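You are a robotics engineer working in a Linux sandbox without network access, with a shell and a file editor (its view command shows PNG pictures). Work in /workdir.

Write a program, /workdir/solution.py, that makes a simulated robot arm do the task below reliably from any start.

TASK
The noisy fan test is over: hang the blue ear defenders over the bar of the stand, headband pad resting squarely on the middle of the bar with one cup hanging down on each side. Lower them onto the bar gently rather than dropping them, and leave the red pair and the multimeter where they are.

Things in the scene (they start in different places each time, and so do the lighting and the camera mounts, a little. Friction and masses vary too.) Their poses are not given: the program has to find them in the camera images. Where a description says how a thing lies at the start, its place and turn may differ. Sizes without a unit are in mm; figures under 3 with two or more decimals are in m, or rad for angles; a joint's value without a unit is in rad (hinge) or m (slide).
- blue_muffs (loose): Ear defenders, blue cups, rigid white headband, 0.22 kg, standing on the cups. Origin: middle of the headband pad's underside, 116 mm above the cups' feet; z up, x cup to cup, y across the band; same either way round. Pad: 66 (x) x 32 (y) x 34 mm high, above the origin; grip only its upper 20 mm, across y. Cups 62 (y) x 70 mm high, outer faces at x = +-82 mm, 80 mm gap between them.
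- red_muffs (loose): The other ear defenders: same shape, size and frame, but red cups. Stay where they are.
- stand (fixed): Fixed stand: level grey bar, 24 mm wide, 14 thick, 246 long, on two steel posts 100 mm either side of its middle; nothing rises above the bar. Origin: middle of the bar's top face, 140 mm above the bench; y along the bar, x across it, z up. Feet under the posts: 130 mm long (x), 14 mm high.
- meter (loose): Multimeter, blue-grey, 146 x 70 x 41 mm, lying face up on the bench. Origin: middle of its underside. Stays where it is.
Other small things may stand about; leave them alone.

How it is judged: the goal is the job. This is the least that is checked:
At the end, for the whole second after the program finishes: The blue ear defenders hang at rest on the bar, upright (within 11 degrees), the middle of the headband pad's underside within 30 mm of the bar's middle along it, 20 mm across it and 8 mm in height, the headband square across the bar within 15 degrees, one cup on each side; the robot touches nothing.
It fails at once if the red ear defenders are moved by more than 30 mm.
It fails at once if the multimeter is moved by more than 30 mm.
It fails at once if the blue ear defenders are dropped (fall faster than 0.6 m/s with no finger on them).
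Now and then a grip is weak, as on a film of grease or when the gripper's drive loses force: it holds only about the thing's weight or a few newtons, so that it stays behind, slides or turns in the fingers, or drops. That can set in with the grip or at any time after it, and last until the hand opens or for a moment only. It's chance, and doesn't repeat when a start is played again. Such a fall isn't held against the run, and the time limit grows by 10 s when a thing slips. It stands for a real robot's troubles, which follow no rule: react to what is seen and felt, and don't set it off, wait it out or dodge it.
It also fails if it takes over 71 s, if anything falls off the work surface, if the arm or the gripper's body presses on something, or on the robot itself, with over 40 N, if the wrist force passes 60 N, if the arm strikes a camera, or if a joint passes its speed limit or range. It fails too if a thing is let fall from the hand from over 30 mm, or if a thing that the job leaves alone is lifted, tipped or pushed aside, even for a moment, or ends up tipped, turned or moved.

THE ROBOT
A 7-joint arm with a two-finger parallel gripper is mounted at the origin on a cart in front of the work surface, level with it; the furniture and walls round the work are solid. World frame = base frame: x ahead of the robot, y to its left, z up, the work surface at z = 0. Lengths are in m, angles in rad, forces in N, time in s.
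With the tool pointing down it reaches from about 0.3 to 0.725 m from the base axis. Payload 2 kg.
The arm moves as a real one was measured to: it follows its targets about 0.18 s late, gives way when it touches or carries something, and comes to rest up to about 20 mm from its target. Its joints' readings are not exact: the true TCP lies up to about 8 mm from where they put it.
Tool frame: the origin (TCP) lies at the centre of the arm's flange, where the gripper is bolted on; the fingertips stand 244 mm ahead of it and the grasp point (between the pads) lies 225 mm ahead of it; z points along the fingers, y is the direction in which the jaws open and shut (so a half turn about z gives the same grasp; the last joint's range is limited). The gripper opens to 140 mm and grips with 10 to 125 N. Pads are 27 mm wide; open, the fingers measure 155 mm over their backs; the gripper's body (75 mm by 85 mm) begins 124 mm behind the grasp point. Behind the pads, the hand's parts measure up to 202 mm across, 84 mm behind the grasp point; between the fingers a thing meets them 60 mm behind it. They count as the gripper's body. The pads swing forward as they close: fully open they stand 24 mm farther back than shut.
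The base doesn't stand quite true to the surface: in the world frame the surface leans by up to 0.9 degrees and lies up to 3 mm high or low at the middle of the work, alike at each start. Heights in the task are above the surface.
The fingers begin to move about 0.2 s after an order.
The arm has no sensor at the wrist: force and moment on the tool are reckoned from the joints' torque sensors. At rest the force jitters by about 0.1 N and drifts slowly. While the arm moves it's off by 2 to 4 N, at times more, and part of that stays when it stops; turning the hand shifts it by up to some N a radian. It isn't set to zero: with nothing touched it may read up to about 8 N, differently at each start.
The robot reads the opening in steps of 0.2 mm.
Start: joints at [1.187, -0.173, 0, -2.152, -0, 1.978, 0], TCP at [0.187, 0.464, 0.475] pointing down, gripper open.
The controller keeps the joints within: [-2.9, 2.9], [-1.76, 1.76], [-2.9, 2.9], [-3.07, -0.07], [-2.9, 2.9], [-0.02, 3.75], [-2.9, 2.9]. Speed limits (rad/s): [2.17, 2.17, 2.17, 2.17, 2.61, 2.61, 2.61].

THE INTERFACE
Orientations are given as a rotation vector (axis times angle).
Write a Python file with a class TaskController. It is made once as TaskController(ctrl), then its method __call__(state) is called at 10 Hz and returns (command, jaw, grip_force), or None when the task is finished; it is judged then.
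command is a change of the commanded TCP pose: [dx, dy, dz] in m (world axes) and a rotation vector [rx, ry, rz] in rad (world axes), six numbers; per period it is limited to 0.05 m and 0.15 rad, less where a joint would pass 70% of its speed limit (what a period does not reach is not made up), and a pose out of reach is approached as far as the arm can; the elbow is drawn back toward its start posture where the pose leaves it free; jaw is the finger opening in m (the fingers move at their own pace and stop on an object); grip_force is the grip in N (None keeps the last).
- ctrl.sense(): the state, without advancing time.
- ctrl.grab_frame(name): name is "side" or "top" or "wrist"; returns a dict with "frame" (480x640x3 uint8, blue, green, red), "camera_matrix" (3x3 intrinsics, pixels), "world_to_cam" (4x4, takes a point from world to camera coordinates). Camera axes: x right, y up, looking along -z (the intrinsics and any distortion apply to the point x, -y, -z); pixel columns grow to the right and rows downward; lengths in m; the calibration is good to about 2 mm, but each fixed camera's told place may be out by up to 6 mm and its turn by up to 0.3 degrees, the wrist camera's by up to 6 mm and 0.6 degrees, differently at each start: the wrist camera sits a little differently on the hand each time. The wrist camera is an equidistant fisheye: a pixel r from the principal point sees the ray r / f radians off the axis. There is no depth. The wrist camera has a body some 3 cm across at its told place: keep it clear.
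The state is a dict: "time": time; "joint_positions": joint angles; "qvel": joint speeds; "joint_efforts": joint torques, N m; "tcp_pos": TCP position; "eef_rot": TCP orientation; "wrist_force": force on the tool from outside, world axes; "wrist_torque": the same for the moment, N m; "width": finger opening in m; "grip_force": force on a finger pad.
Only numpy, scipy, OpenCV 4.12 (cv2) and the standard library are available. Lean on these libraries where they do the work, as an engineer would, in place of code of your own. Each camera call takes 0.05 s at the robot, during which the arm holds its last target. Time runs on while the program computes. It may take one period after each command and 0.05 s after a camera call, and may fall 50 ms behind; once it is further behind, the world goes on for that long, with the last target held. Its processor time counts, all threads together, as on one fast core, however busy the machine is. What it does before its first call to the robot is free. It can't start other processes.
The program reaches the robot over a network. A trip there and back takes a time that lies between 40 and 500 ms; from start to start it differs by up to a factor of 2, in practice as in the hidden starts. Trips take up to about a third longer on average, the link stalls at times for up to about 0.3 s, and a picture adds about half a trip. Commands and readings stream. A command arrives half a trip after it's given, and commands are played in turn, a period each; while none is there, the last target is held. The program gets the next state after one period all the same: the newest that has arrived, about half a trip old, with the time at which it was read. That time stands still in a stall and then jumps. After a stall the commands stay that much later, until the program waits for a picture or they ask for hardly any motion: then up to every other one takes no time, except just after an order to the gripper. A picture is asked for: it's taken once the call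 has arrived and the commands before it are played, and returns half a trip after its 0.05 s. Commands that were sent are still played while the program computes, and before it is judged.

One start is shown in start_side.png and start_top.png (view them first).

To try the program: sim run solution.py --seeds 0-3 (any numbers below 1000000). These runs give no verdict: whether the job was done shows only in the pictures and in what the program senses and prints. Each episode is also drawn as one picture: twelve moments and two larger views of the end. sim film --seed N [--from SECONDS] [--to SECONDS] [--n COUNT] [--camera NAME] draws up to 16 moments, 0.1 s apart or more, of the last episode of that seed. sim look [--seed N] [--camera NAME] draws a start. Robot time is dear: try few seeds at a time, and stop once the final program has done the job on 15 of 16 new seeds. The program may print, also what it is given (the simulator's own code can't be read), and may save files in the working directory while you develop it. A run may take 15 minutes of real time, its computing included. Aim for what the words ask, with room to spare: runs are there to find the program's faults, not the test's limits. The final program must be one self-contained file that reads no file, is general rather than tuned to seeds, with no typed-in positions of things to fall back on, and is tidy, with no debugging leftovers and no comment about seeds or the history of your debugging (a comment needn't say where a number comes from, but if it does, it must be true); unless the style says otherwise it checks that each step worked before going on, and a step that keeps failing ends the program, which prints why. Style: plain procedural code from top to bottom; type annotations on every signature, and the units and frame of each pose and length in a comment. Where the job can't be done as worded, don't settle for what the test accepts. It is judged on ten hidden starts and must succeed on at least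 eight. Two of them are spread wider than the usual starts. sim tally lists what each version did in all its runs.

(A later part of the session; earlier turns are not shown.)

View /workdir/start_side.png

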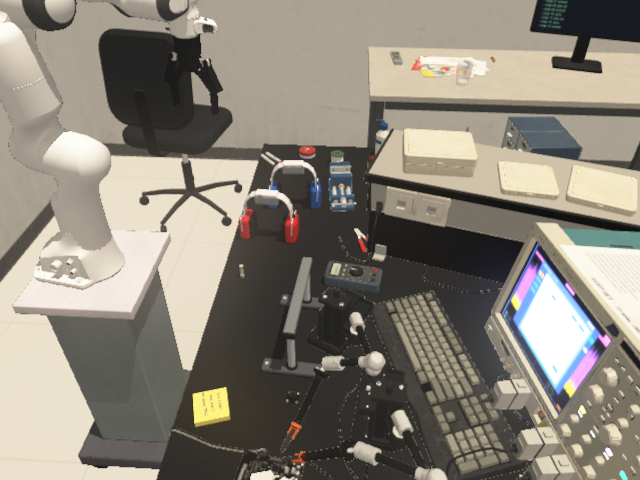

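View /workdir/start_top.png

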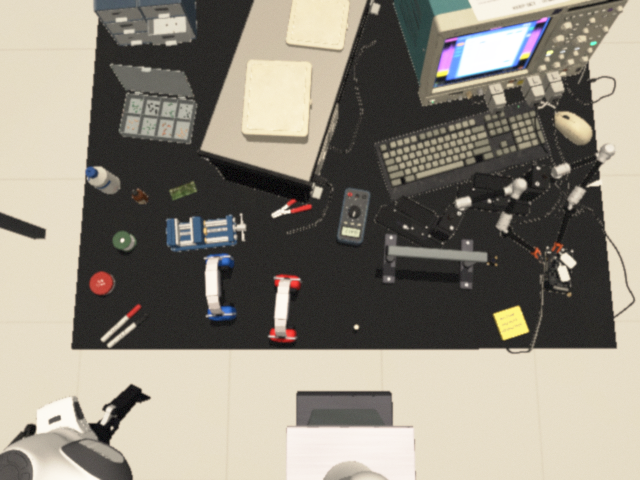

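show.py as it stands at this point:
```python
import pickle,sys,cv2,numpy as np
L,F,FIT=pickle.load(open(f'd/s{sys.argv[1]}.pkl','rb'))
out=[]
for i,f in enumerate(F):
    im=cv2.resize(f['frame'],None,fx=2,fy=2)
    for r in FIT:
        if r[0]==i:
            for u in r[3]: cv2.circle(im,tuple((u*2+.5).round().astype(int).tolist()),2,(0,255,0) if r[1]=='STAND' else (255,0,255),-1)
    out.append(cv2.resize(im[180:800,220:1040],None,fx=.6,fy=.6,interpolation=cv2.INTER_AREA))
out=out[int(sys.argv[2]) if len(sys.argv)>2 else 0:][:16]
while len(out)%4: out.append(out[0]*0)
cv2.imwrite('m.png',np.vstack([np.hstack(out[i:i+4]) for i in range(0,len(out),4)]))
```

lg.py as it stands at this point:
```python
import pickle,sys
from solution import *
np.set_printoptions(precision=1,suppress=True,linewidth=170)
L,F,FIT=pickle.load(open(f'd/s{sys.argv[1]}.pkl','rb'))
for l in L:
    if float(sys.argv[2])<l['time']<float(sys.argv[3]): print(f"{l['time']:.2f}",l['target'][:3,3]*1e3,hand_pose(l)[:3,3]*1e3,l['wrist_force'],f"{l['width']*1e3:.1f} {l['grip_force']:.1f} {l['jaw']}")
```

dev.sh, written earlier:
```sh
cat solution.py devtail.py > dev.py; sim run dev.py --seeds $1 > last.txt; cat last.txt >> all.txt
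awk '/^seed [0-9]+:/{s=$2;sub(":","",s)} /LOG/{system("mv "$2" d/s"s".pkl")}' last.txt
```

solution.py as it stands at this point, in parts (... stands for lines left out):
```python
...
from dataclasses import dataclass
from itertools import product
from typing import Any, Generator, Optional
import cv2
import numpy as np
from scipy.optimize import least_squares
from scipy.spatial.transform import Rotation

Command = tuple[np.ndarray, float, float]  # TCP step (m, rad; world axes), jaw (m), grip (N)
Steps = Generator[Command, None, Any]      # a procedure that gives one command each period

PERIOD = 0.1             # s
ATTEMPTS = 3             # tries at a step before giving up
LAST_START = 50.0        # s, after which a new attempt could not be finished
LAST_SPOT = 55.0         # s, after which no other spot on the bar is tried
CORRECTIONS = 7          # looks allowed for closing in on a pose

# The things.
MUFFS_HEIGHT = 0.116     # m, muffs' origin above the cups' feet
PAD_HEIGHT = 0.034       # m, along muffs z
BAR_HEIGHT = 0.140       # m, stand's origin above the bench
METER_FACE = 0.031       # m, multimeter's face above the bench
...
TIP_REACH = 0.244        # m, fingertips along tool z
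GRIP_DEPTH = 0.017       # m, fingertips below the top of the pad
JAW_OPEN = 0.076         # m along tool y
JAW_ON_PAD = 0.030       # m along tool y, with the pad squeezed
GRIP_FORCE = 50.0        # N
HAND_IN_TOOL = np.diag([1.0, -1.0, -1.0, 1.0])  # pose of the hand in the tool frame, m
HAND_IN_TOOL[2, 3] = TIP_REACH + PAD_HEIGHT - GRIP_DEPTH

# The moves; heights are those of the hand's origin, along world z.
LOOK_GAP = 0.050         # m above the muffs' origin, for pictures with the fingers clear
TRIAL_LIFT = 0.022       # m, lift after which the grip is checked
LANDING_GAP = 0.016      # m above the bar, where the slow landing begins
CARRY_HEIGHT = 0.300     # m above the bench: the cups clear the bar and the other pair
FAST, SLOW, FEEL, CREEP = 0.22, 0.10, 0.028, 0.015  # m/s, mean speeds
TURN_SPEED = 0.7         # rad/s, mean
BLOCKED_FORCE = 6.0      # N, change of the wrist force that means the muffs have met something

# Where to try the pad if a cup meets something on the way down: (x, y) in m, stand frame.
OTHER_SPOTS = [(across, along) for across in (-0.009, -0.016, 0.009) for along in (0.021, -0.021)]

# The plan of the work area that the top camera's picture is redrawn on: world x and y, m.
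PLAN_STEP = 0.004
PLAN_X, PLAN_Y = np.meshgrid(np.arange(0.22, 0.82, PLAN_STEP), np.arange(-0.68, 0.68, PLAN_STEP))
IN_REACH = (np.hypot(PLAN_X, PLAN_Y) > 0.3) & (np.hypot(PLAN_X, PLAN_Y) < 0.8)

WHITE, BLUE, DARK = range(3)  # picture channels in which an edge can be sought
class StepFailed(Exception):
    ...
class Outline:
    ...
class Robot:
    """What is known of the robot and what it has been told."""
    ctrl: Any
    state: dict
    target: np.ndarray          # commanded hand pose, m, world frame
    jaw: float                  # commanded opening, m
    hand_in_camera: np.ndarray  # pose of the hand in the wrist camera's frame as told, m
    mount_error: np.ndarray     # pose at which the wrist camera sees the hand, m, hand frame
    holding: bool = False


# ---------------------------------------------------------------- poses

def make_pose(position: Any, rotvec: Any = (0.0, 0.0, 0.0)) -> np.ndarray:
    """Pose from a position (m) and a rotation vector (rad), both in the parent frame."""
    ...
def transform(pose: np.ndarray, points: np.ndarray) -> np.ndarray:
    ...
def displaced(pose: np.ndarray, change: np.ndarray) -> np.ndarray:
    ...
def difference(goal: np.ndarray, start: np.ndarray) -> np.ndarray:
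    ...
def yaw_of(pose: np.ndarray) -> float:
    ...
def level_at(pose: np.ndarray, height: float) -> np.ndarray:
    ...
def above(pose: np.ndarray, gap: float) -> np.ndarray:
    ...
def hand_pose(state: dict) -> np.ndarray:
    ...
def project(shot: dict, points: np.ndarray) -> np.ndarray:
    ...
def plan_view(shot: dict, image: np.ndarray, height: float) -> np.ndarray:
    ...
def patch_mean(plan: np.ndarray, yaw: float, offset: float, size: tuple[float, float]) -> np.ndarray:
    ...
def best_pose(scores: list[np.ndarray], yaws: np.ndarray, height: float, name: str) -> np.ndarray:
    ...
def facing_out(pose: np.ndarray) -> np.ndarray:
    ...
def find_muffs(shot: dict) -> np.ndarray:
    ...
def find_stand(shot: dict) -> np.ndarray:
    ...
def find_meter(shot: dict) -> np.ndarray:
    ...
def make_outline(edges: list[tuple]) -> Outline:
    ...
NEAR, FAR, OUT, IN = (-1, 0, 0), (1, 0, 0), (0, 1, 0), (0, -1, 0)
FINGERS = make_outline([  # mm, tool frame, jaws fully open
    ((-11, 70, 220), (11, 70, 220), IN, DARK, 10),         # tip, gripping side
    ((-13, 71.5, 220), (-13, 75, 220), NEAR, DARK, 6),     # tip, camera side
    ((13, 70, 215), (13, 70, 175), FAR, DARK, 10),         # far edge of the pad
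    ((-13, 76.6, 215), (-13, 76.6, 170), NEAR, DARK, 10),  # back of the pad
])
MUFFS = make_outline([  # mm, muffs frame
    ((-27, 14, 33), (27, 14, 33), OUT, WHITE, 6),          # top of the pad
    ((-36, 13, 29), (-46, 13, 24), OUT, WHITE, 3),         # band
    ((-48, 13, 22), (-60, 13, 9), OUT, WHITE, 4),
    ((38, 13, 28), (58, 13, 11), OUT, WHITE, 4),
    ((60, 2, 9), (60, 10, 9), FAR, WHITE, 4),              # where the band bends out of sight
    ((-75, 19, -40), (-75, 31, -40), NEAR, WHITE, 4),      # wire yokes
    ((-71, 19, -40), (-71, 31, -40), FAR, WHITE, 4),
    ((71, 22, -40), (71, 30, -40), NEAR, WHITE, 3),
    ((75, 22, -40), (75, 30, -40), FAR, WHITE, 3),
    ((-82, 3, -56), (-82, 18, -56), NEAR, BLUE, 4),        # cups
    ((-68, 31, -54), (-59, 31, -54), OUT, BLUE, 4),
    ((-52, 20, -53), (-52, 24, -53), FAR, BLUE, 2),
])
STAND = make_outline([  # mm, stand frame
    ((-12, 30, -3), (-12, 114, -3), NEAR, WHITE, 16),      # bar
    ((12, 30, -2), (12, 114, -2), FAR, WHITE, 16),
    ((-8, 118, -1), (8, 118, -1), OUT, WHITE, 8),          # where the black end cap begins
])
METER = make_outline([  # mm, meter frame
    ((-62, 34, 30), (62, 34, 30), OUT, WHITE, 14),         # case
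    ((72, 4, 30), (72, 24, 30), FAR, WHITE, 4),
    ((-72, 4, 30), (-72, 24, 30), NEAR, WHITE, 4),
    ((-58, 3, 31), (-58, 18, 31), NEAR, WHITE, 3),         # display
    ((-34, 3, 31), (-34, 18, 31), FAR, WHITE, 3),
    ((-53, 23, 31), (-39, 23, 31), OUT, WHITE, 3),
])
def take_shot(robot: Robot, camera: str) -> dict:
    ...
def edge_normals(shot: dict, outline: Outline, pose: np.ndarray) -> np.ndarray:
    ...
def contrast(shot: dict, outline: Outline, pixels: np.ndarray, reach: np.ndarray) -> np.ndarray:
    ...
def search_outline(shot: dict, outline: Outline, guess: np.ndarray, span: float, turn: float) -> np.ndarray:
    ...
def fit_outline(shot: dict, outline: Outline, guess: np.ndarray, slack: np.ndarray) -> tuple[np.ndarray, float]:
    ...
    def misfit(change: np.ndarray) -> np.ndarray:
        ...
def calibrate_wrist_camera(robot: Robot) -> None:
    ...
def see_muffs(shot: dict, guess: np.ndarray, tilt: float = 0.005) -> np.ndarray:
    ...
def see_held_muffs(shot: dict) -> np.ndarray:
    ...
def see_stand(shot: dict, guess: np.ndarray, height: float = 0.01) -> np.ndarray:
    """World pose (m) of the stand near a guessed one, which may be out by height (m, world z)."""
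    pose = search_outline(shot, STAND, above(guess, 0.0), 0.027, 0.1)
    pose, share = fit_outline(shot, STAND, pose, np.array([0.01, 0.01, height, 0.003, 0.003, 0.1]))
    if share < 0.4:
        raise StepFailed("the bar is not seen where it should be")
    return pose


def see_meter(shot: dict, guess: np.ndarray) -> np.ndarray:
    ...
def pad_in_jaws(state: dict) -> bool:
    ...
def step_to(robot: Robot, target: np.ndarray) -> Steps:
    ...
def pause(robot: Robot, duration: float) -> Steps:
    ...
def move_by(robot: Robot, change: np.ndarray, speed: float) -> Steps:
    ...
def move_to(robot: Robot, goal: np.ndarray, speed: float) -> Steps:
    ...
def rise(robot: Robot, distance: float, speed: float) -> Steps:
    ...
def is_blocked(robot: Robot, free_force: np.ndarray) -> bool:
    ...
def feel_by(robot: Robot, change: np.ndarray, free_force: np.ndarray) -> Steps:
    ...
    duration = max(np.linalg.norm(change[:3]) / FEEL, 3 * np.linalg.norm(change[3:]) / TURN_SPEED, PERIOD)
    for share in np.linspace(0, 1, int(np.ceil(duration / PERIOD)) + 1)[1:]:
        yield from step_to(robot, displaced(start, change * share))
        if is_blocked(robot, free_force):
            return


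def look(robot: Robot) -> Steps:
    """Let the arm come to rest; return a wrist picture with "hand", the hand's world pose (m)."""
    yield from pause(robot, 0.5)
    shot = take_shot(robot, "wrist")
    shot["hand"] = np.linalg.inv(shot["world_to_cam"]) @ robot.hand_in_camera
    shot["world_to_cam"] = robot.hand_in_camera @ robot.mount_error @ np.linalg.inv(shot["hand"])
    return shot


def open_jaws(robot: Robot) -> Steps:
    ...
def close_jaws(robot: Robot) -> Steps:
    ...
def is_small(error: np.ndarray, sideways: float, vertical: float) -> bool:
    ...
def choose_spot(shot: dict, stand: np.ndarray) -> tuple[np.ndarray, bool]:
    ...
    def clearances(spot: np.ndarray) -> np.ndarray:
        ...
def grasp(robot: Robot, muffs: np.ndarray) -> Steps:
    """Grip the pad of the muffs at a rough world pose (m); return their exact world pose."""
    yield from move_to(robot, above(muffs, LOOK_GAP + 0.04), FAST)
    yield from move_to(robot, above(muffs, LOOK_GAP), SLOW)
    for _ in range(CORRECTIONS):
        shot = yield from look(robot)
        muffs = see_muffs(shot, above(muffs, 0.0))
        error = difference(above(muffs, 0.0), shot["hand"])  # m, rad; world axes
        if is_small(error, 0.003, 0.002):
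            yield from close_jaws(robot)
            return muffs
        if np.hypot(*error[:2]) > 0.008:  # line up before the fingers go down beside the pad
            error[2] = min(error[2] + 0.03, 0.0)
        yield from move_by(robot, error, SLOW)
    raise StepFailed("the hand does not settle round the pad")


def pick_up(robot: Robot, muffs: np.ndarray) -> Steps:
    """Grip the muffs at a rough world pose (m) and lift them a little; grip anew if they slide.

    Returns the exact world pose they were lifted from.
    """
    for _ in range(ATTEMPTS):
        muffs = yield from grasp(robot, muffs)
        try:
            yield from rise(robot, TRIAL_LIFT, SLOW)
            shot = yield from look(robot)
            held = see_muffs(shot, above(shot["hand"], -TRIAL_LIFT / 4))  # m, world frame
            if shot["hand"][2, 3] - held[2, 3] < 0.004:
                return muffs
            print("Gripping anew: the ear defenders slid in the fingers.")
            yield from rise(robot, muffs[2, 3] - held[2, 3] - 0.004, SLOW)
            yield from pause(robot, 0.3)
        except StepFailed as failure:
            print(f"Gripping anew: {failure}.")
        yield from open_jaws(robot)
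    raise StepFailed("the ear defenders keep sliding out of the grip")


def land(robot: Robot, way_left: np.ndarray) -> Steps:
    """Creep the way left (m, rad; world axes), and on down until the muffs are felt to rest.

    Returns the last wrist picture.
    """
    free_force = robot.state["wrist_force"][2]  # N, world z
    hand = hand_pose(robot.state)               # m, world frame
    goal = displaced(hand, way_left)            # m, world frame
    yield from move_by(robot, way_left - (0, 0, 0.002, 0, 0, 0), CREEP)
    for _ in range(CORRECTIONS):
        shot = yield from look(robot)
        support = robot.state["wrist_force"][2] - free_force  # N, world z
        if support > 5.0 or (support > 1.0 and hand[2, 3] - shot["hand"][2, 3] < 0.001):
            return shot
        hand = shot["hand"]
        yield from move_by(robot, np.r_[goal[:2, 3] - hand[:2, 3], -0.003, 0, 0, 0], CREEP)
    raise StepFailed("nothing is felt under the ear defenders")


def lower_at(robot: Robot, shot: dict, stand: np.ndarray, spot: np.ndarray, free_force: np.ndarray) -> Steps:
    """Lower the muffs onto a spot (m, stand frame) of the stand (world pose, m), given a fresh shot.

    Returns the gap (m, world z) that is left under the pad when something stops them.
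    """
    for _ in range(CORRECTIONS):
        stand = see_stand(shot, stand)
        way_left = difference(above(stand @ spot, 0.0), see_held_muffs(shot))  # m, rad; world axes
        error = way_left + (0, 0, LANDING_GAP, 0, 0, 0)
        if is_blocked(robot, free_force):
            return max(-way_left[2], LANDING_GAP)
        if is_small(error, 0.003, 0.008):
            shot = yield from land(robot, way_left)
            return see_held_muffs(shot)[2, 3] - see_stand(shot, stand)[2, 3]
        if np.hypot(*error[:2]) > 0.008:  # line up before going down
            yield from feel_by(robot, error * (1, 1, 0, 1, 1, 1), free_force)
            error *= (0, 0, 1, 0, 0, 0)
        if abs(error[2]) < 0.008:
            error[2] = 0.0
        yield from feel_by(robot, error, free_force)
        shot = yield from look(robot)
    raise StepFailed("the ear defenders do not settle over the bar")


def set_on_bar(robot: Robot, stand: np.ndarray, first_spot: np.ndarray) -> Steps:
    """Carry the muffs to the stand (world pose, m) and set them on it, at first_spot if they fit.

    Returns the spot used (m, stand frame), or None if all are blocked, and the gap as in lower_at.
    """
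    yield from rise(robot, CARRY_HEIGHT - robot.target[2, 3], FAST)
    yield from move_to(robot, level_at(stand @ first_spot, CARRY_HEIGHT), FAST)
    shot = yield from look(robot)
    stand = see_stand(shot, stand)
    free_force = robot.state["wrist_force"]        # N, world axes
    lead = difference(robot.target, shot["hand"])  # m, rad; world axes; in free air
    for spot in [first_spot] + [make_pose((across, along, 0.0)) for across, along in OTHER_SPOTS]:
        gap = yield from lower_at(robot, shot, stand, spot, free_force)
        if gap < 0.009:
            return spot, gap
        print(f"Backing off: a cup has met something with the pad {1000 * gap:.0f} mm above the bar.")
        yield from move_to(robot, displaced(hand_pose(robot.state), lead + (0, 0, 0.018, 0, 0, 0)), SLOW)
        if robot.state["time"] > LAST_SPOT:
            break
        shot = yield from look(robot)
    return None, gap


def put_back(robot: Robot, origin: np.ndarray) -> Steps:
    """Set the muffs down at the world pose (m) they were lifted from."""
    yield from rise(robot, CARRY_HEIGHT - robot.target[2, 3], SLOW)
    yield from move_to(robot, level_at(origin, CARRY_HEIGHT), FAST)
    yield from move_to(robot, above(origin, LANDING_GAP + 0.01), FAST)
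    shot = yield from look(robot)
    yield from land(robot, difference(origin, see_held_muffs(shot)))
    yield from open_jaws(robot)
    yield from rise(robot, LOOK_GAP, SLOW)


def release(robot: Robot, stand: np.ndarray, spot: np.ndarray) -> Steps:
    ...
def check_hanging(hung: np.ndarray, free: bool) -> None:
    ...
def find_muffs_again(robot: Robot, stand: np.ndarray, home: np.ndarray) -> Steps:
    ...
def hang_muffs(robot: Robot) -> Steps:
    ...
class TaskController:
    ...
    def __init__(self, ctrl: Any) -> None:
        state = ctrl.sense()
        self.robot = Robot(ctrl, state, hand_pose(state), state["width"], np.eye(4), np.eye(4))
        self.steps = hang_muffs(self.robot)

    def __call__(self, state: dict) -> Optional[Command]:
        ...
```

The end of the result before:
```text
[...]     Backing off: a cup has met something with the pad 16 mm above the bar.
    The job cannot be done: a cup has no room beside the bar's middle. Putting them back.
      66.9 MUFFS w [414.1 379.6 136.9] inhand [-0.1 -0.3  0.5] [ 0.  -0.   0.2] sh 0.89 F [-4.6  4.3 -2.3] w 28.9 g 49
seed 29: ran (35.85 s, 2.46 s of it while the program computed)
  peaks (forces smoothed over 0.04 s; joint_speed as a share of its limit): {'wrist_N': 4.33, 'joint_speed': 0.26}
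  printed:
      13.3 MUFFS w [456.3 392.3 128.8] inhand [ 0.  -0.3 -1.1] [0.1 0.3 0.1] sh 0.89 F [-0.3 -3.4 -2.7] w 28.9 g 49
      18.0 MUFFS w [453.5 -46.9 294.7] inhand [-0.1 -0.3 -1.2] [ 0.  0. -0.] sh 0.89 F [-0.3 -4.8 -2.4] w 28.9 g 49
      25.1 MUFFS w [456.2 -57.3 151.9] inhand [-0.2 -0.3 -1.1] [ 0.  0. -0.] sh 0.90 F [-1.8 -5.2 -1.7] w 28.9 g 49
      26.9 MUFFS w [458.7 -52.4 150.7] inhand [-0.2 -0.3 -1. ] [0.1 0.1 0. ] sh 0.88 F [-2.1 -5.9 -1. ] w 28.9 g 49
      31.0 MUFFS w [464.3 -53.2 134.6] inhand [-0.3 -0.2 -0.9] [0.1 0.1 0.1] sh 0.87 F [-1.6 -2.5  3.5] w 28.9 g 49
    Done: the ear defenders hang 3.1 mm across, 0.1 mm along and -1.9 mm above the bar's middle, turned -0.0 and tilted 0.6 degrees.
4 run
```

```bash
cd /workdir; cat > ed6.py <<'E'
exec(open('edlib.py').read())
rep("LANDING_GAP = 0.016","LANDING_GAP = 0.028")
rep("0.22, 0.10, 0.028, 0.015","0.22, 0.10, 0.028, 0.014")
rep("LAST_SPOT = 55.0 ","LAST_SPOT = 45.0 ")
between("OTHER_SPOTS =","\n\n","OTHER_SPOTS = [(-0.009, 0.02), (-0.016, 0.023), (-0.009, -0.02), (-0.016, -0.023)]")
rep("BLOCKED_FORCE =","STEERING = 0.07          # share of its sideways error that a sinking hand makes up each period\nBLOCKED_FORCE =")
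rep('''def look(robot''','''def feel_down(robot: Robot, line: np.ndarray, depth: float, speed: float, free_force: np.ndarray) -> Steps:
    """Sink by depth (m, world z) at speed (m/s), steering for the vertical through a world pose (m).

    Stops as soon as the hand is blocked; free_force is as in is_blocked.
    """
    steps = int(np.ceil(depth / speed / PERIOD))
    for _ in range(steps):
        limit = np.array([0.004, 0.004, 0.0, 0.02, 0.02, 0.02])  # m, rad; larger errors are only lag
        change = STEERING * np.clip(difference(line, hand_pose(robot.state)), -limit, limit)
        yield from step_to(robot, displaced(robot.target, change - (0, 0, depth / steps, 0, 0, 0)))
        if is_blocked(robot, free_force):
            return


def look(robot''')
between("def land(","def lower_at",'''def land(robot: Robot, way_left: np.ndarray) -> Steps:
    """Creep down the way left (m, rad; world axes), and on until the muffs are felt to rest.

    Returns the last wrist picture.
    """
    free_force = robot.state["wrist_force"]  # N, world axes
    hand = hand_pose(robot.state)            # m, world frame
    goal = displaced(hand, way_left)         # m, world frame
    yield from feel_down(robot, goal, 0.003 - way_left[2], CREEP, free_force)
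    for _ in range(CORRECTIONS):
        shot = yield from look(robot)
        support = robot.state["wrist_force"][2] - free_force[2]  # N, world z
        if support > 5.0 or (support > 1.0 and hand[2, 3] - shot["hand"][2, 3] < 0.001):
            return shot
        hand = shot["hand"]
        depth = 0.003 + np.clip(hand[2, 3] - goal[2, 3], 0.0, 0.005)  # m, world z
        yield from feel_down(robot, goal, depth, CREEP, robot.state["wrist_force"])
    raise StepFailed("nothing is felt under the ear defenders")


''')
between("        error = way_left + (0, 0, LANDING_GAP","        shot = yield from look(robot)\n    raise StepFailed(\"the ear defenders do not settle",'''        gap, aside = -way_left[2], np.hypot(*way_left[:2])  # m, world z and across it
        if is_blocked(robot, free_force):
            return gap
        if is_small(way_left, 0.004, LANDING_GAP + 0.012):
            shot = yield from land(robot, way_left)
            return see_held_muffs(shot)[2, 3] - see_stand(shot, stand)[2, 3]
        yield from feel_by(robot, way_left * (1, 1, 0, 1, 1, 1), free_force)
        if gap > LANDING_GAP + 0.012:
            yield from feel_down(robot, displaced(shot["hand"], way_left), gap - LANDING_GAP, FEEL, free_force)
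''')
rep("lead + (0, 0, 0.018,","lead + (0, 0, 0.016,")
rep("above(origin, LANDING_GAP + 0.01)","above(origin, LANDING_GAP)")
open('solution.py','w').write(s)
E
python3 ed6.py; python3 show.py 29 7; bash dev.sh 31; cut -c1-170 last.txt;  grep -q Traceback last.txt || { bash dev.sh 14,15,16,19,20,26; grep -v -e inhand -e LOG -e drawn last.txt | cut -c1-190; }
```

View /workdir/pics/film_29_29.png

```text
seed 31: ran (46.82 s, 2.78 s of it while the program computed)
  peaks (forces smoothed over 0.04 s; joint_speed as a share of its limit): {'wrist_N': 8.75, 'joint_speed': 0.54}
  printed:
      0.5 FINGERS w [180.6 463.2 476.6] inhand [-2.9  6.   3.1] [ 0.  -0.  -0.7] sh 0.99 F [-2.5 -1.3  1.1] w 140.0 g 0
      1.4 STAND w [ 540.1 -156.7  140. ] inhand [ 540.1 -156.7  140. ] [ 0.   0.  -1.2] sh 0.99 F [-2.4 -1.3  0.9] w 140.0 g 0
      1.4 METER w [676.2  20.5  -0. ] inhand [676.2  20.5  -0. ] [-0.   0.  -9.8] sh 1.00 F [-2.4 -1.3  0.9] w 140.0 g 0
      7.9 MUFFS w [456.9 223.8 114. ] inhand [ -0.2   1.  -49.9] [2.3 0.8 1.8] sh 0.91 F [-1.9 -4.3  1.7] w 76.0 g 0
      10.1 MUFFS w [456.3 224.2 114.9] inhand [-1.8  0.6  0.6] [1.6 1.3 1.9] sh 0.90 F [-2.1 -4.3  1. ] w 76.0 g 0
      11.7 MUFFS w [456.4 224.  114.9] inhand [ 0.2 -0.2  0.5] [ 1.3  0.9 -0. ] sh 0.92 F [-2.  -4.7  0.4] w 76.0 g 0
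      14.7 MUFFS w [459.7 225.8 127. ] inhand [0.4 0.1 0.3] [0.7 1.2 0.1] sh 0.91 F [-2.7 -3.9 -3.8] w 28.9 g 49
      19.2 STAND w [ 537.  -161.8  131.3] inhand [   0.9   -2.8 -159.8] [ 0.8 -0.   2.8] sh 0.78 F [-3.8 -2.7 -1.4] w 28.9 g 49
      19.2 STAND w [ 536.9 -161.8  131.3] inhand [   0.9   -2.8 -159.8] [ 0.8 -0.   2.8] sh 0.75 F [-3.8 -2.7 -1.4] w 28.9 g 49
      19.2 MUFFS w [ 536.5 -156.7  291.1] inhand [0.3 0.2 0.1] [0.9 0.9 0. ] sh 0.83 F [-3.8 -2.7 -1.4] w 28.9 g 49
      25.8 STAND w [ 538.2 -160.9  133.4] inhand [  1.7   1.4 -30.9] [ 0.8  0.9 -0.1] sh 0.72 F [-1.8 -3.2 -0.5] w 28.9 g 49
      25.8 MUFFS w [ 536.3 -161.7  164.5] inhand [0.2 0.2 0.3] [0.9 0.9 0. ] sh 0.88 F [-1.8 -3.2 -0.5] w 28.9 g 49
      29.8 MUFFS w [ 541.9 -162.   149.1] inhand [0.8 0.2 0.2] [ 0.6 -0.3  0.1] sh 0.82 F [-7.  -3.6  9.3] w 28.9 g 50
      29.8 STAND w [ 538.  -160.9  133.4] inhand [ -3.5   1.7 -15.3] [ 1.1  1.7 -0.2] sh 0.65 F [-7.  -3.6  9.3] w 28.9 g 50
    Backing off: a cup has met something with the pad 16 mm above the bar.
      31.8 STAND w [ 537.7 -161.3  133.4] inhand [ -6.8   2.4 -28.5] [1.  1.5 0. ] sh 0.65 F [-3.5 -3.3 -2.8] w 28.9 g 49
      31.8 MUFFS w [ 543.9 -162.7  162.5] inhand [0.2 0.2 0.4] [0.8 0.6 0. ] sh 0.82 F [-3.5 -3.3 -2.8] w 28.9 g 49
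      34.3 STAND w [ 538.4 -160.9  133.3] inhand [  4.  -14.9 -31.5] [ 0.6  0.5 -1.5] sh 0.61 F [-2.7 -3.2 -2.2] w 28.9 g 49
      34.3 MUFFS w [ 533.4 -145.6  165.2] inhand [0.1 0.2 0.5] [0.9 0.5 0. ] sh 0.82 F [-2.7 -3.2 -2.2] w 28.9 g 49
      36.0 STAND w [ 539.3 -160.9  133.4] inhand [ 10.9 -19.6 -31.9] [ 0.6  0.4 -1. ] sh 0.53 F [-2.3 -3.7 -2.2] w 28.9 g 49
      36.0 MUFFS w [ 527.7 -141.   165.4] inhand [0.2 0.2 0.4] [0.9 0.7 0.1] sh 0.84 F [-2.3 -3.7 -2.2] w 28.9 g 49
      42.0 MUFFS w [ 524.3 -138.9  133.8] inhand [-0.3  0.2  0.4] [0.9 0.1 0.1] sh 0.81 F [-4.1 -3.7  3.3] w 28.9 g 49
      42.0 STAND w [ 539.5 -160.3  133.8] inhand [ 14.6 -21.4  -0.1] [0.7 0.9 0.2] sh 0.57 F [-4.1 -3.7  3.3] w 28.9 g 49
      45.1 STAND w [ 539.5 -161.4  132.8] inhand [  4.1 -19.  -61.7] [1.1 2.4 0.3] sh 0.61 F [-2.8 -4.   0.5] w 76.0 g 0
      45.1 MUFFS w [ 524.4 -139.8  133. ] inhand [-10.7   2.8 -60.5] [ 1.9  1.6 -0.1] sh 0.93 F [-2.8 -4.   0.5] w 76.0 g 0
    Not as asked: something is in the way of a cup. The ear defenders rest -14.7 mm across, 21.9 mm along and 0.2 mm above the bar's middle, turned -0.3 and tilted 1.1 de
    LOG /workdir/d/r_8485894905.pkl
seed 31 drawn, picture: /workdir/pics/film_30_31.png
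1 run
seed 14: ran (36.09 s, 2.3 s of it while the program computed)
  peaks (forces smoothed over 0.04 s; joint_speed as a share of its limit): {'wrist_N': 4.39, 'joint_speed': 0.37}
  printed:
    Done: the ear defenders hang 0.0 mm across, -0.2 mm along and 0.4 mm above the bar's middle, turned -0.1 and tilted 0.8 degrees.
seed 15: ran (33.28 s, 2.36 s of it while the program computed)
  peaks (forces smoothed over 0.04 s; joint_speed as a share of its limit): {'wrist_N': 4.54, 'joint_speed': 0.46}
  printed:
    Done: the ear defenders hang 1.0 mm across, -0.7 mm along and -0.5 mm above the bar's middle, turned 0.5 and tilted 0.3 degrees.
seed 16: ran (36.41 s, 2.34 s of it while the program computed)
  peaks (forces smoothed over 0.04 s; joint_speed as a share of its limit): {'wrist_N': 3.2, 'joint_speed': 0.23}
  printed:
    Done: the ear defenders hang -0.2 mm across, -0.4 mm along and -0.5 mm above the bar's middle, turned -0.1 and tilted 0.5 degrees.
seed 19: ran (33.62 s, 2.42 s of it while the program computed)
  peaks (forces smoothed over 0.04 s; joint_speed as a share of its limit): {'wrist_N': 2.82, 'joint_speed': 0.37}
  printed:
    Done: the ear defenders hang 0.0 mm across, -0.4 mm along and -0.4 mm above the bar's middle, turned 0.1 and tilted 0.7 degrees.
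seed 20: ran (32.53 s, 2.25 s of it while the program computed)
  peaks (forces smoothed over 0.04 s; joint_speed as a share of its limit): {'wrist_N': 3.68, 'joint_speed': 0.24}
  printed:
    Done: the ear defenders hang 0.0 mm across, -0.3 mm along and -1.3 mm above the bar's middle, turned -0.0 and tilted 0.5 degrees.
seed 26: ran (32.83 s, 2.31 s of it while the program computed)
  peaks (forces smoothed over 0.04 s; joint_speed as a share of its limit): {'wrist_N': 4.83, 'joint_speed': 0.32}
  printed:
    Done: the ear defenders hang -0.4 mm across, -0.6 mm along and -0.3 mm above the bar's middle, turned -0.2 and tilted 0.4 degrees.
6 run
```

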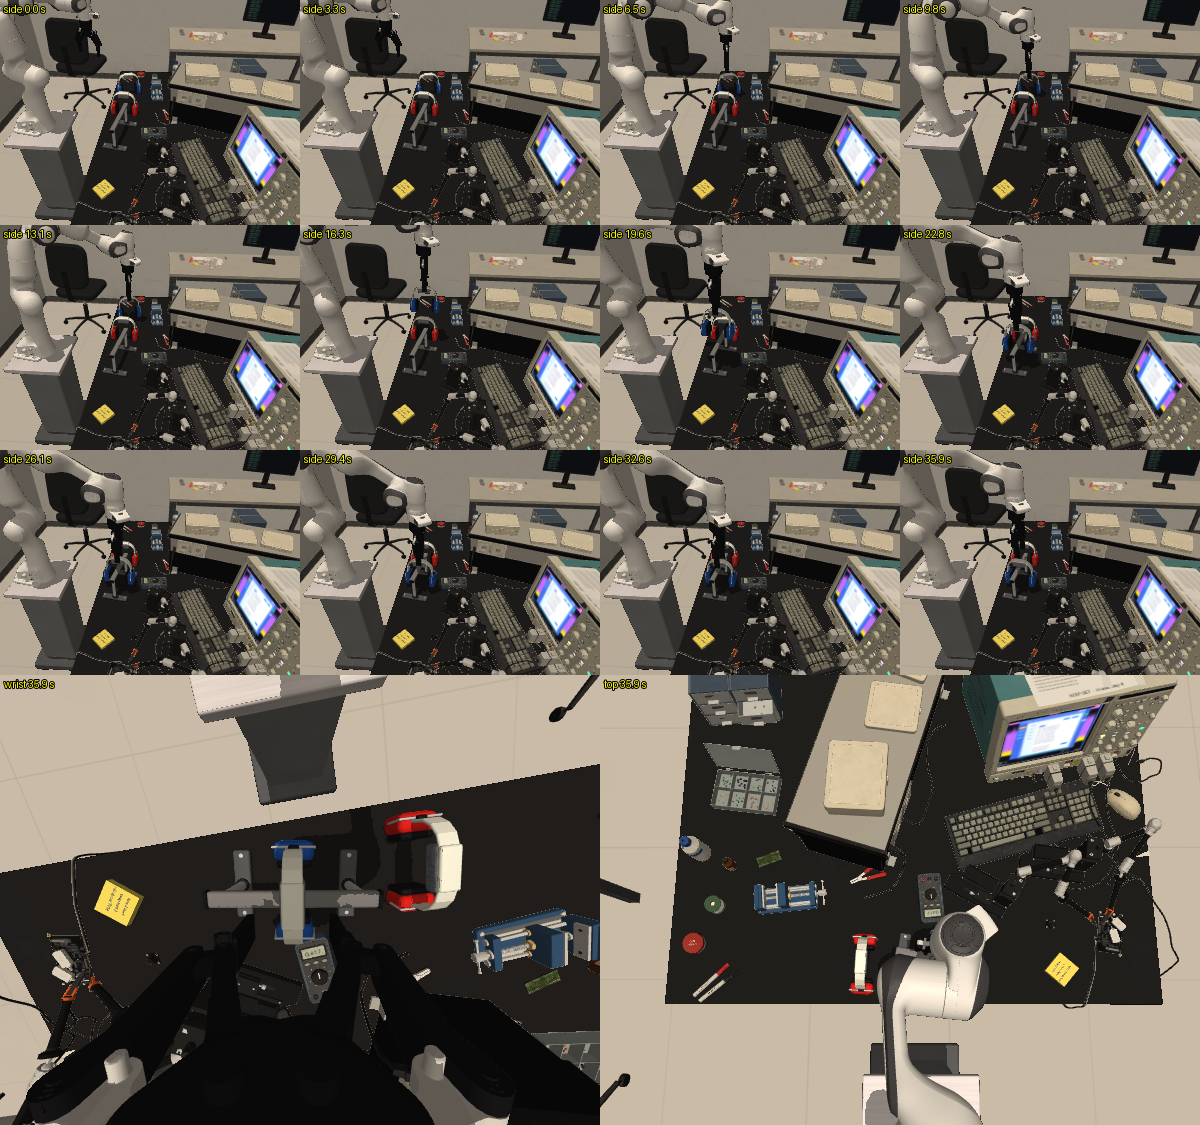

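```bash
cd /workdir; python3 lg.py 31 25.5 42.2 | awk 'NR%2' | cut -c1-80; grep -n -E 'anew|Attempt' all.txt
```

```text
26.01 [ 543.6 -161.3  165.5] [ 536.1 -161.8  164.2] [-1.9 -3.3 -0.5] 28.9 49.0 0
26.17 [ 543.8 -161.2  162.8] [ 536.1 -161.8  164.2] [-1.9 -3.2 -0.3] 28.9 49.0 0
26.43 [ 544.1 -161.1  160. ] [ 536.1 -161.8  164.2] [-1.9 -3.3 -0.3] 28.9 49.0 0
26.56 [ 544.4 -161.   157.3] [ 536.2 -161.8  164.2] [-2.1 -3.2 -0.4] 28.9 49.0 0
26.82 [ 544.6 -160.9  154.6] [ 536.3 -161.7  162.9] [-2.3 -3.7 -0.1] 28.9 49.0 0
27.00 [ 544.8 -160.8  151.8] [ 536.5 -161.6  160.7] [-2.  -3.2 -0.7] 28.9 49.0 0
27.20 [ 545.  -160.8  149.1] [ 536.8 -161.5  157.8] [-1.9 -3.3 -1. ] 28.9 49.0 0
27.42 [ 545.2 -160.7  146.4] [ 537.1 -161.4  154.8] [-2.5 -4.2 -1.6] 28.9 49.0 0
27.61 [ 545.3 -160.7  143.6] [ 537.3 -161.3  152.2] [-3.3 -4.4 -0.9] 28.9 49.0 0
27.80 [ 545.3 -160.6  140.9] [ 538.  -161.4  151.3] [-3.8 -4.2  0.3] 28.9 49.2 0
28.00 [ 545.2 -160.5  138.2] [ 538.7 -161.6  151.1] [-4.2 -4.4  1.5] 28.9 49.3 0
28.20 [ 545.1 -160.4  135.4] [ 539.3 -161.7  150.7] [-4.8 -4.   2.9] 28.9 49.4 0
28.43 [ 545.  -160.4  134.1] [ 539.9 -161.9  150.2] [-5.9 -4.   4.1] 28.9 49.5 0
28.62 [ 545.  -160.4  134.1] [ 540.3 -162.   149.8] [-6.  -3.3  6. ] 28.9 49.6 0
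28.82 [ 545.  -160.4  134.1] [ 540.6 -162.1  149.4] [-6.7 -3.3  7.5] 28.9 49.7 0
29.96 [ 545.  -160.8  142.4] [ 541.1 -162.2  148.9] [-7.1 -3.6  9.5] 28.9 49.9 0
30.11 [ 544.9 -161.7  165.5] [ 541.1 -162.2  148.9] [-7.1 -3.5  9.5] 28.9 49.9 0
30.32 [ 544.9 -162.1  173.9] [ 541.1 -162.2  148.9] [-6.9 -3.6  9.5] 28.9 49.9 0
30.57 [ 544.9 -162.1  173.9] [ 541.1 -162.2  148.9] [-7.1 -3.7  9.4] 28.9 49.9 0
30.75 [ 544.9 -162.1  173.9] [ 541.7 -162.4  149.6] [-3.7 -4.5  0.4] 28.9 49.1 0
30.93 [ 543.3 -160.   173.9] [ 541.8 -162.2  153.1] [-4.1 -3.9 -2.6] 28.9 49.0 0
32.08 [ 540.2 -155.7  173.9] [ 543.8 -163.   162.1] [-3.4 -3.5 -2.7] 28.9 49.0 0
32.32 [ 537.  -151.5  173.9] [ 543.8 -163.   162.1] [-3.4 -3.3 -2.9] 28.9 49.0 0
32.48 [ 533.9 -147.2  173.9] [ 543.8 -162.9  162.1] [-3.6 -3.4 -2.9] 28.9 49.0 0
32.68 [ 530.8 -143.   173.9] [ 543.4 -162.2  162. ] [-3.4 -3.7 -2.4] 28.9 49.0 0
32.88 [ 529.2 -140.8  173.9] [ 542.5 -159.2  162. ] [-4.1 -4.4 -1.5] 28.9 49.0 0
33.12 [ 529.2 -140.8  173.9] [ 541.2 -155.4  163.5] [-4.6 -5.  -1.8] 28.9 49.0 0
33.29 [ 529.2 -140.8  173.9] [ 539.8 -152.6  164.4] [-4.2 -4.9 -2.3] 28.9 49.0 0
34.42 [ 526.2 -137.8  173.9] [ 533.3 -145.8  164.6] [-2.6 -3.2 -2.3] 28.9 49.0 0
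34.65 [ 524.7 -136.3  173.9] [ 533.3 -145.8  164.6] [-2.6 -3.1 -2.2] 28.9 49.0 0
34.83 [ 524.7 -136.3  173.9] [ 533.3 -145.8  164.6] [-2.8 -3.2 -2.2] 28.9 49.0 0
35.04 [ 524.7 -136.3  173.9] [ 532.9 -145.7  164.5] [-2.4 -3.2 -2.2] 28.9 49.0 0
36.23 [ 525.  -136.3  171.2] [ 527.3 -141.3  164.9] [-2.4 -3.4 -2. ] 28.9 49.0 0
36.43 [ 525.3 -136.3  168.5] [ 527.3 -141.3  164.9] [-2.4 -3.6 -2. ] 28.9 49.0 0
36.58 [ 525.7 -136.3  165.8] [ 527.3 -141.3  164.9] [-2.2 -3.8 -2. ] 28.9 49.0 0
36.76 [ 526.  -136.3  163.1] [ 527.3 -141.2  164.9] [-2.  -3.7 -1.9] 28.9 49.0 0
37.03 [ 526.5 -136.4  160.4] [ 525.3 -140.7  162.9] [-2.  -3.2 -1.8] 28.9 49.0 0
37.23 [ 527.  -136.5  157.7] [ 523.4 -140.2  161. ] [-2.1 -2.3 -2.2] 28.9 49.0 0
37.38 [ 527.6 -136.7  155. ] [ 522.  -139.7  159.6] [-1.5 -2.7 -1.5] 28.9 49.0 0
37.61 [ 528.2 -137.   152.3] [ 521.5 -139.2  157.3] [-1.6 -2.9 -1.9] 28.9 49.0 0
37.81 [ 528.7 -137.3  149.6] [ 521.6 -138.9  155.1] [-1.6 -2.9 -2.3] 28.9 49.0 0
38.01 [ 529.3 -137.6  146.9] [ 521.7 -138.8  152.8] [-1.6 -2.7 -1.3] 28.9 49.0 0
38.23 [ 529.8 -137.9  144.2] [ 521.9 -138.7  150.4] [-1.9 -2.3 -1.2] 28.9 49.0 0
38.42 [ 530.4 -138.3  141.5] [ 522.2 -138.7  148.4] [-2.2 -2.  -1.4] 28.9 49.0 0
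38.61 [ 531.  -138.7  138.8] [ 522.3 -138.7  146.2] [-3.3 -2.2 -0.4] 28.9 49.0 0
38.83 [ 531.  -138.7  138.8] [ 522.3 -138.7  143.9] [-2.4 -2.8 -0.2] 28.9 49.0 0
38.98 [ 531.  -138.7  138.8] [ 522.5 -138.7  142.6] [-2.9 -2.8  0.4] 28.9 49.0 0
39.23 [ 531.2 -138.8  137.7] [ 523.  -138.8  139.4] [-3.  -2.9  0.6] 28.9 49.0 0
40.36 [ 531.8 -139.1  135.4] [ 523.7 -138.9  135.5] [-3.3 -3.6  1.2] 28.9 49.0 0
40.57 [ 532.4 -139.5  133.2] [ 523.7 -139.   135.5] [-3.2 -3.3  1.4] 28.9 49.0 0
40.76 [ 532.4 -139.5  133.2] [ 523.8 -139.   135.5] [-3.3 -3.3  1.4] 28.9 49.0 0
40.96 [ 532.4 -139.5  133.2] [ 524.1 -139.   135. ] [-2.9 -3.9  0.8] 28.9 49.0 0
41.15 [ 532.4 -139.5  133.2] [ 524.5 -139.1  133.4] [-4.9 -3.5  3.4] 28.9 49.2 0
254:    Attempt 1 failed: the ear defenders hang badly, -12.3 mm across, -0.2 mm along and -1.2 mm above the bar's middle, turned 0.3 and tilted 3.5 degrees.
268:    Attempt 2 failed: the ear defenders hang badly, -15.6 mm across, -2.6 mm along and -2.4 mm above the bar's middle, turned 1.2 and tilted 2.8 degrees.
460:    Attempt 1 failed: the ear defenders do not settle over the bar.
469:    Attempt 2 failed: the ear defenders are not seen where they should be.
476:    Attempt 3 failed: the ear defenders are not seen where they should be.
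```

```bash
cd /workdir; cat > ed7.py <<'E'
exec(open('edlib.py').read())
between("    steps = int(np.ceil(depth","        yield from step_to(robot, displaced(robot.target, change - ",'''    steps = int(np.ceil(depth / speed / PERIOD))
    limit = np.array([0.005, 0.005, 0.0, 0.02, 0.02, 0.02])  # m, rad; world axes; most error steered against
    under_way = hand_pose(robot.state)[2, 3] - 0.004  # m, world z, by which the joints' friction has turned
    for _ in range(steps):
        hand = hand_pose(robot.state)  # m, world frame
        change = STEERING * (hand[2, 3] < under_way) * np.clip(difference(line, hand), -limit, limit)
''')
between("def lower_at","def set_on_bar",'''def aim(robot: Robot, goal: np.ndarray, free_force: np.ndarray) -> Steps:
    """Move sideways so that the hand will sink through a world pose (m); stop if it is blocked."""
    change = difference(displaced(goal, robot.lead), robot.target)  # m, rad; world axes
    yield from feel_by(robot, change * (1, 1, 0, 1, 1, 1), free_force)


def way_to_spot(shot: dict, stand: np.ndarray, spot: np.ndarray) -> np.ndarray:
    """The way (m, rad; world axes) from the held muffs to a spot (m, stand frame) of the stand (world pose, m)."""
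    return difference(above(see_stand(shot, stand) @ spot, 0.0), see_held_muffs(shot))


def lower_at(robot: Robot, shot: dict, stand: np.ndarray, spot: np.ndarray, free_force: np.ndarray) -> Steps:
    """Lower the muffs onto a spot (m, stand frame) of the stand (world pose, m), given a fresh shot.

    Returns the gap (m, world z) that is left under the pad when something stops them.
    """
    way_left = way_to_spot(shot, stand, spot)  # m, rad; world axes
    goal = displaced(shot["hand"], way_left)   # m, world frame
    depth = -way_left[2] - LANDING_GAP         # m, world z
    from_high = depth > 0.015
    yield from aim(robot, goal, free_force)
    if from_high:
        yield from feel_down(robot, goal, depth, FEEL, free_force)
    shot = yield from look(robot)
    way_left = way_to_spot(shot, stand, spot)
    if is_blocked(robot, free_force):
        return -way_left[2]
    if from_high:
        robot.lead = difference(robot.target, shot["hand"])
        yield from aim(robot, displaced(shot["hand"], way_left), free_force)
    shot = yield from land(robot, way_left)
    return -way_to_spot(shot, stand, spot)[2]


''')
rep('''    free_force = robot.state["wrist_force"]        # N, world axes
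    lead = difference(robot.target, shot["hand"])  # m, rad; world axes; in free air
''','''    free_force = robot.state["wrist_force"]  # N, world axes
    robot.lead = difference(robot.target, shot["hand"])
''')
rep("lead + (0, 0, 0.016,","robot.lead + (0, 0, 0.028,")
rep("    holding: bool = False","    lead: np.ndarray            # how far the target lies off the hand over the bar; m, rad; world axes\n    holding: bool = False")
rep("np.eye(4), np.eye(4))","np.eye(4), np.eye(4), np.zeros(6))")
rep("if share < 0.4:","if share < 0.35:")
open('solution.py','w').write(s)
E
python3 ed7.py; bash dev.sh 31; grep -v -e inhand -e LOG -e drawn last.txt;  grep -q Traceback last.txt || { bash dev.sh 21,22,24,25,27,28,30,32; grep -v -e inhand -e LOG -e drawn last.txt | cut -c1-190; }
```

```text
seed 31: ran (45.49 s, 2.57 s of it while the program computed)
  peaks (forces smoothed over 0.04 s; joint_speed as a share of its limit): {'wrist_N': 8.49, 'joint_speed': 0.56}
  printed:
    Backing off: a cup has met something with the pad 16 mm above the bar.
    Not as asked: something is in the way of a cup. The ear defenders rest -12.4 mm across, 20.0 mm along and 0.1 mm above the bar's middle, turned 1.6 and tilted 1.7 degrees.
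1 run
seed 21: ran (31.15 s, 2.32 s of it while the program computed)
  peaks (forces smoothed over 0.04 s; joint_speed as a share of its limit): {'wrist_N': 3.78, 'joint_speed': 0.24}
  printed:
    Done: the ear defenders hang 0.1 mm across, -0.1 mm along and -0.9 mm above the bar's middle, turned 0.3 and tilted 0.8 degrees.
seed 22: ran (33.63 s, 2.36 s of it while the program computed)
  peaks (forces smoothed over 0.04 s; joint_speed as a share of its limit): {'wrist_N': 4.35, 'joint_speed': 0.66}
  printed:
    Done: the ear defenders hang -0.2 mm across, -0.6 mm along and -0.3 mm above the bar's middle, turned -0.1 and tilted 0.9 degrees.
seed 24: ran (35.98 s, 2.36 s of it while the program computed)
  peaks (forces smoothed over 0.04 s; joint_speed as a share of its limit): {'wrist_N': 3.95, 'joint_speed': 0.49}
  printed:
    Done: the ear defenders hang -0.3 mm across, -0.3 mm along and 0.3 mm above the bar's middle, turned 0.4 and tilted 0.9 degrees.
seed 25: ran (32.22 s, 2.33 s of it while the program computed)
  peaks (forces smoothed over 0.04 s; joint_speed as a share of its limit): {'wrist_N': 2.98, 'joint_speed': 0.23}
  printed:
    Done: the ear defenders hang -0.5 mm across, -0.8 mm along and -0.8 mm above the bar's middle, turned -0.3 and tilted 0.6 degrees.
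seed 27: ran (36.9 s, 2.45 s of it while the program computed)
  peaks (forces smoothed over 0.04 s; joint_speed as a share of its limit): {'wrist_N': 4.19, 'joint_speed': 0.62}
  printed:
    Done: the ear defenders hang 1.0 mm across, -0.1 mm along and -0.4 mm above the bar's middle, turned -0.1 and tilted 1.2 degrees.
seed 28: ran (34.02 s, 2.33 s of it while the program computed)
  peaks (forces smoothed over 0.04 s; joint_speed as a share of its limit): {'wrist_N': 3.25, 'joint_speed': 0.43}
  printed:
    Done: the ear defenders hang 1.0 mm across, -0.2 mm along and -0.0 mm above the bar's middle, turned 0.3 and tilted 1.3 degrees.
seed 30: ran (34.59 s, 2.46 s of it while the program computed)
  peaks (forces smoothed over 0.04 s; joint_speed as a share of its limit): {'wrist_N': 4.54, 'joint_speed': 0.7}
  printed:
    Done: the ear defenders hang -0.2 mm across, -1.2 mm along and -1.2 mm above the bar's middle, turned -0.1 and tilted 1.0 degrees.
seed 32: ran (32.88 s, 2.45 s of it while the program computed)
  peaks (forces smoothed over 0.04 s; joint_speed as a share of its limit): {'wrist_N': 4.2, 'joint_speed': 0.25}
  printed:
    Done: the ear defenders hang 0.4 mm across, -0.5 mm along and -0.5 mm above the bar's middle, turned 0.2 and tilted 0.3 degrees.
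8 run
```

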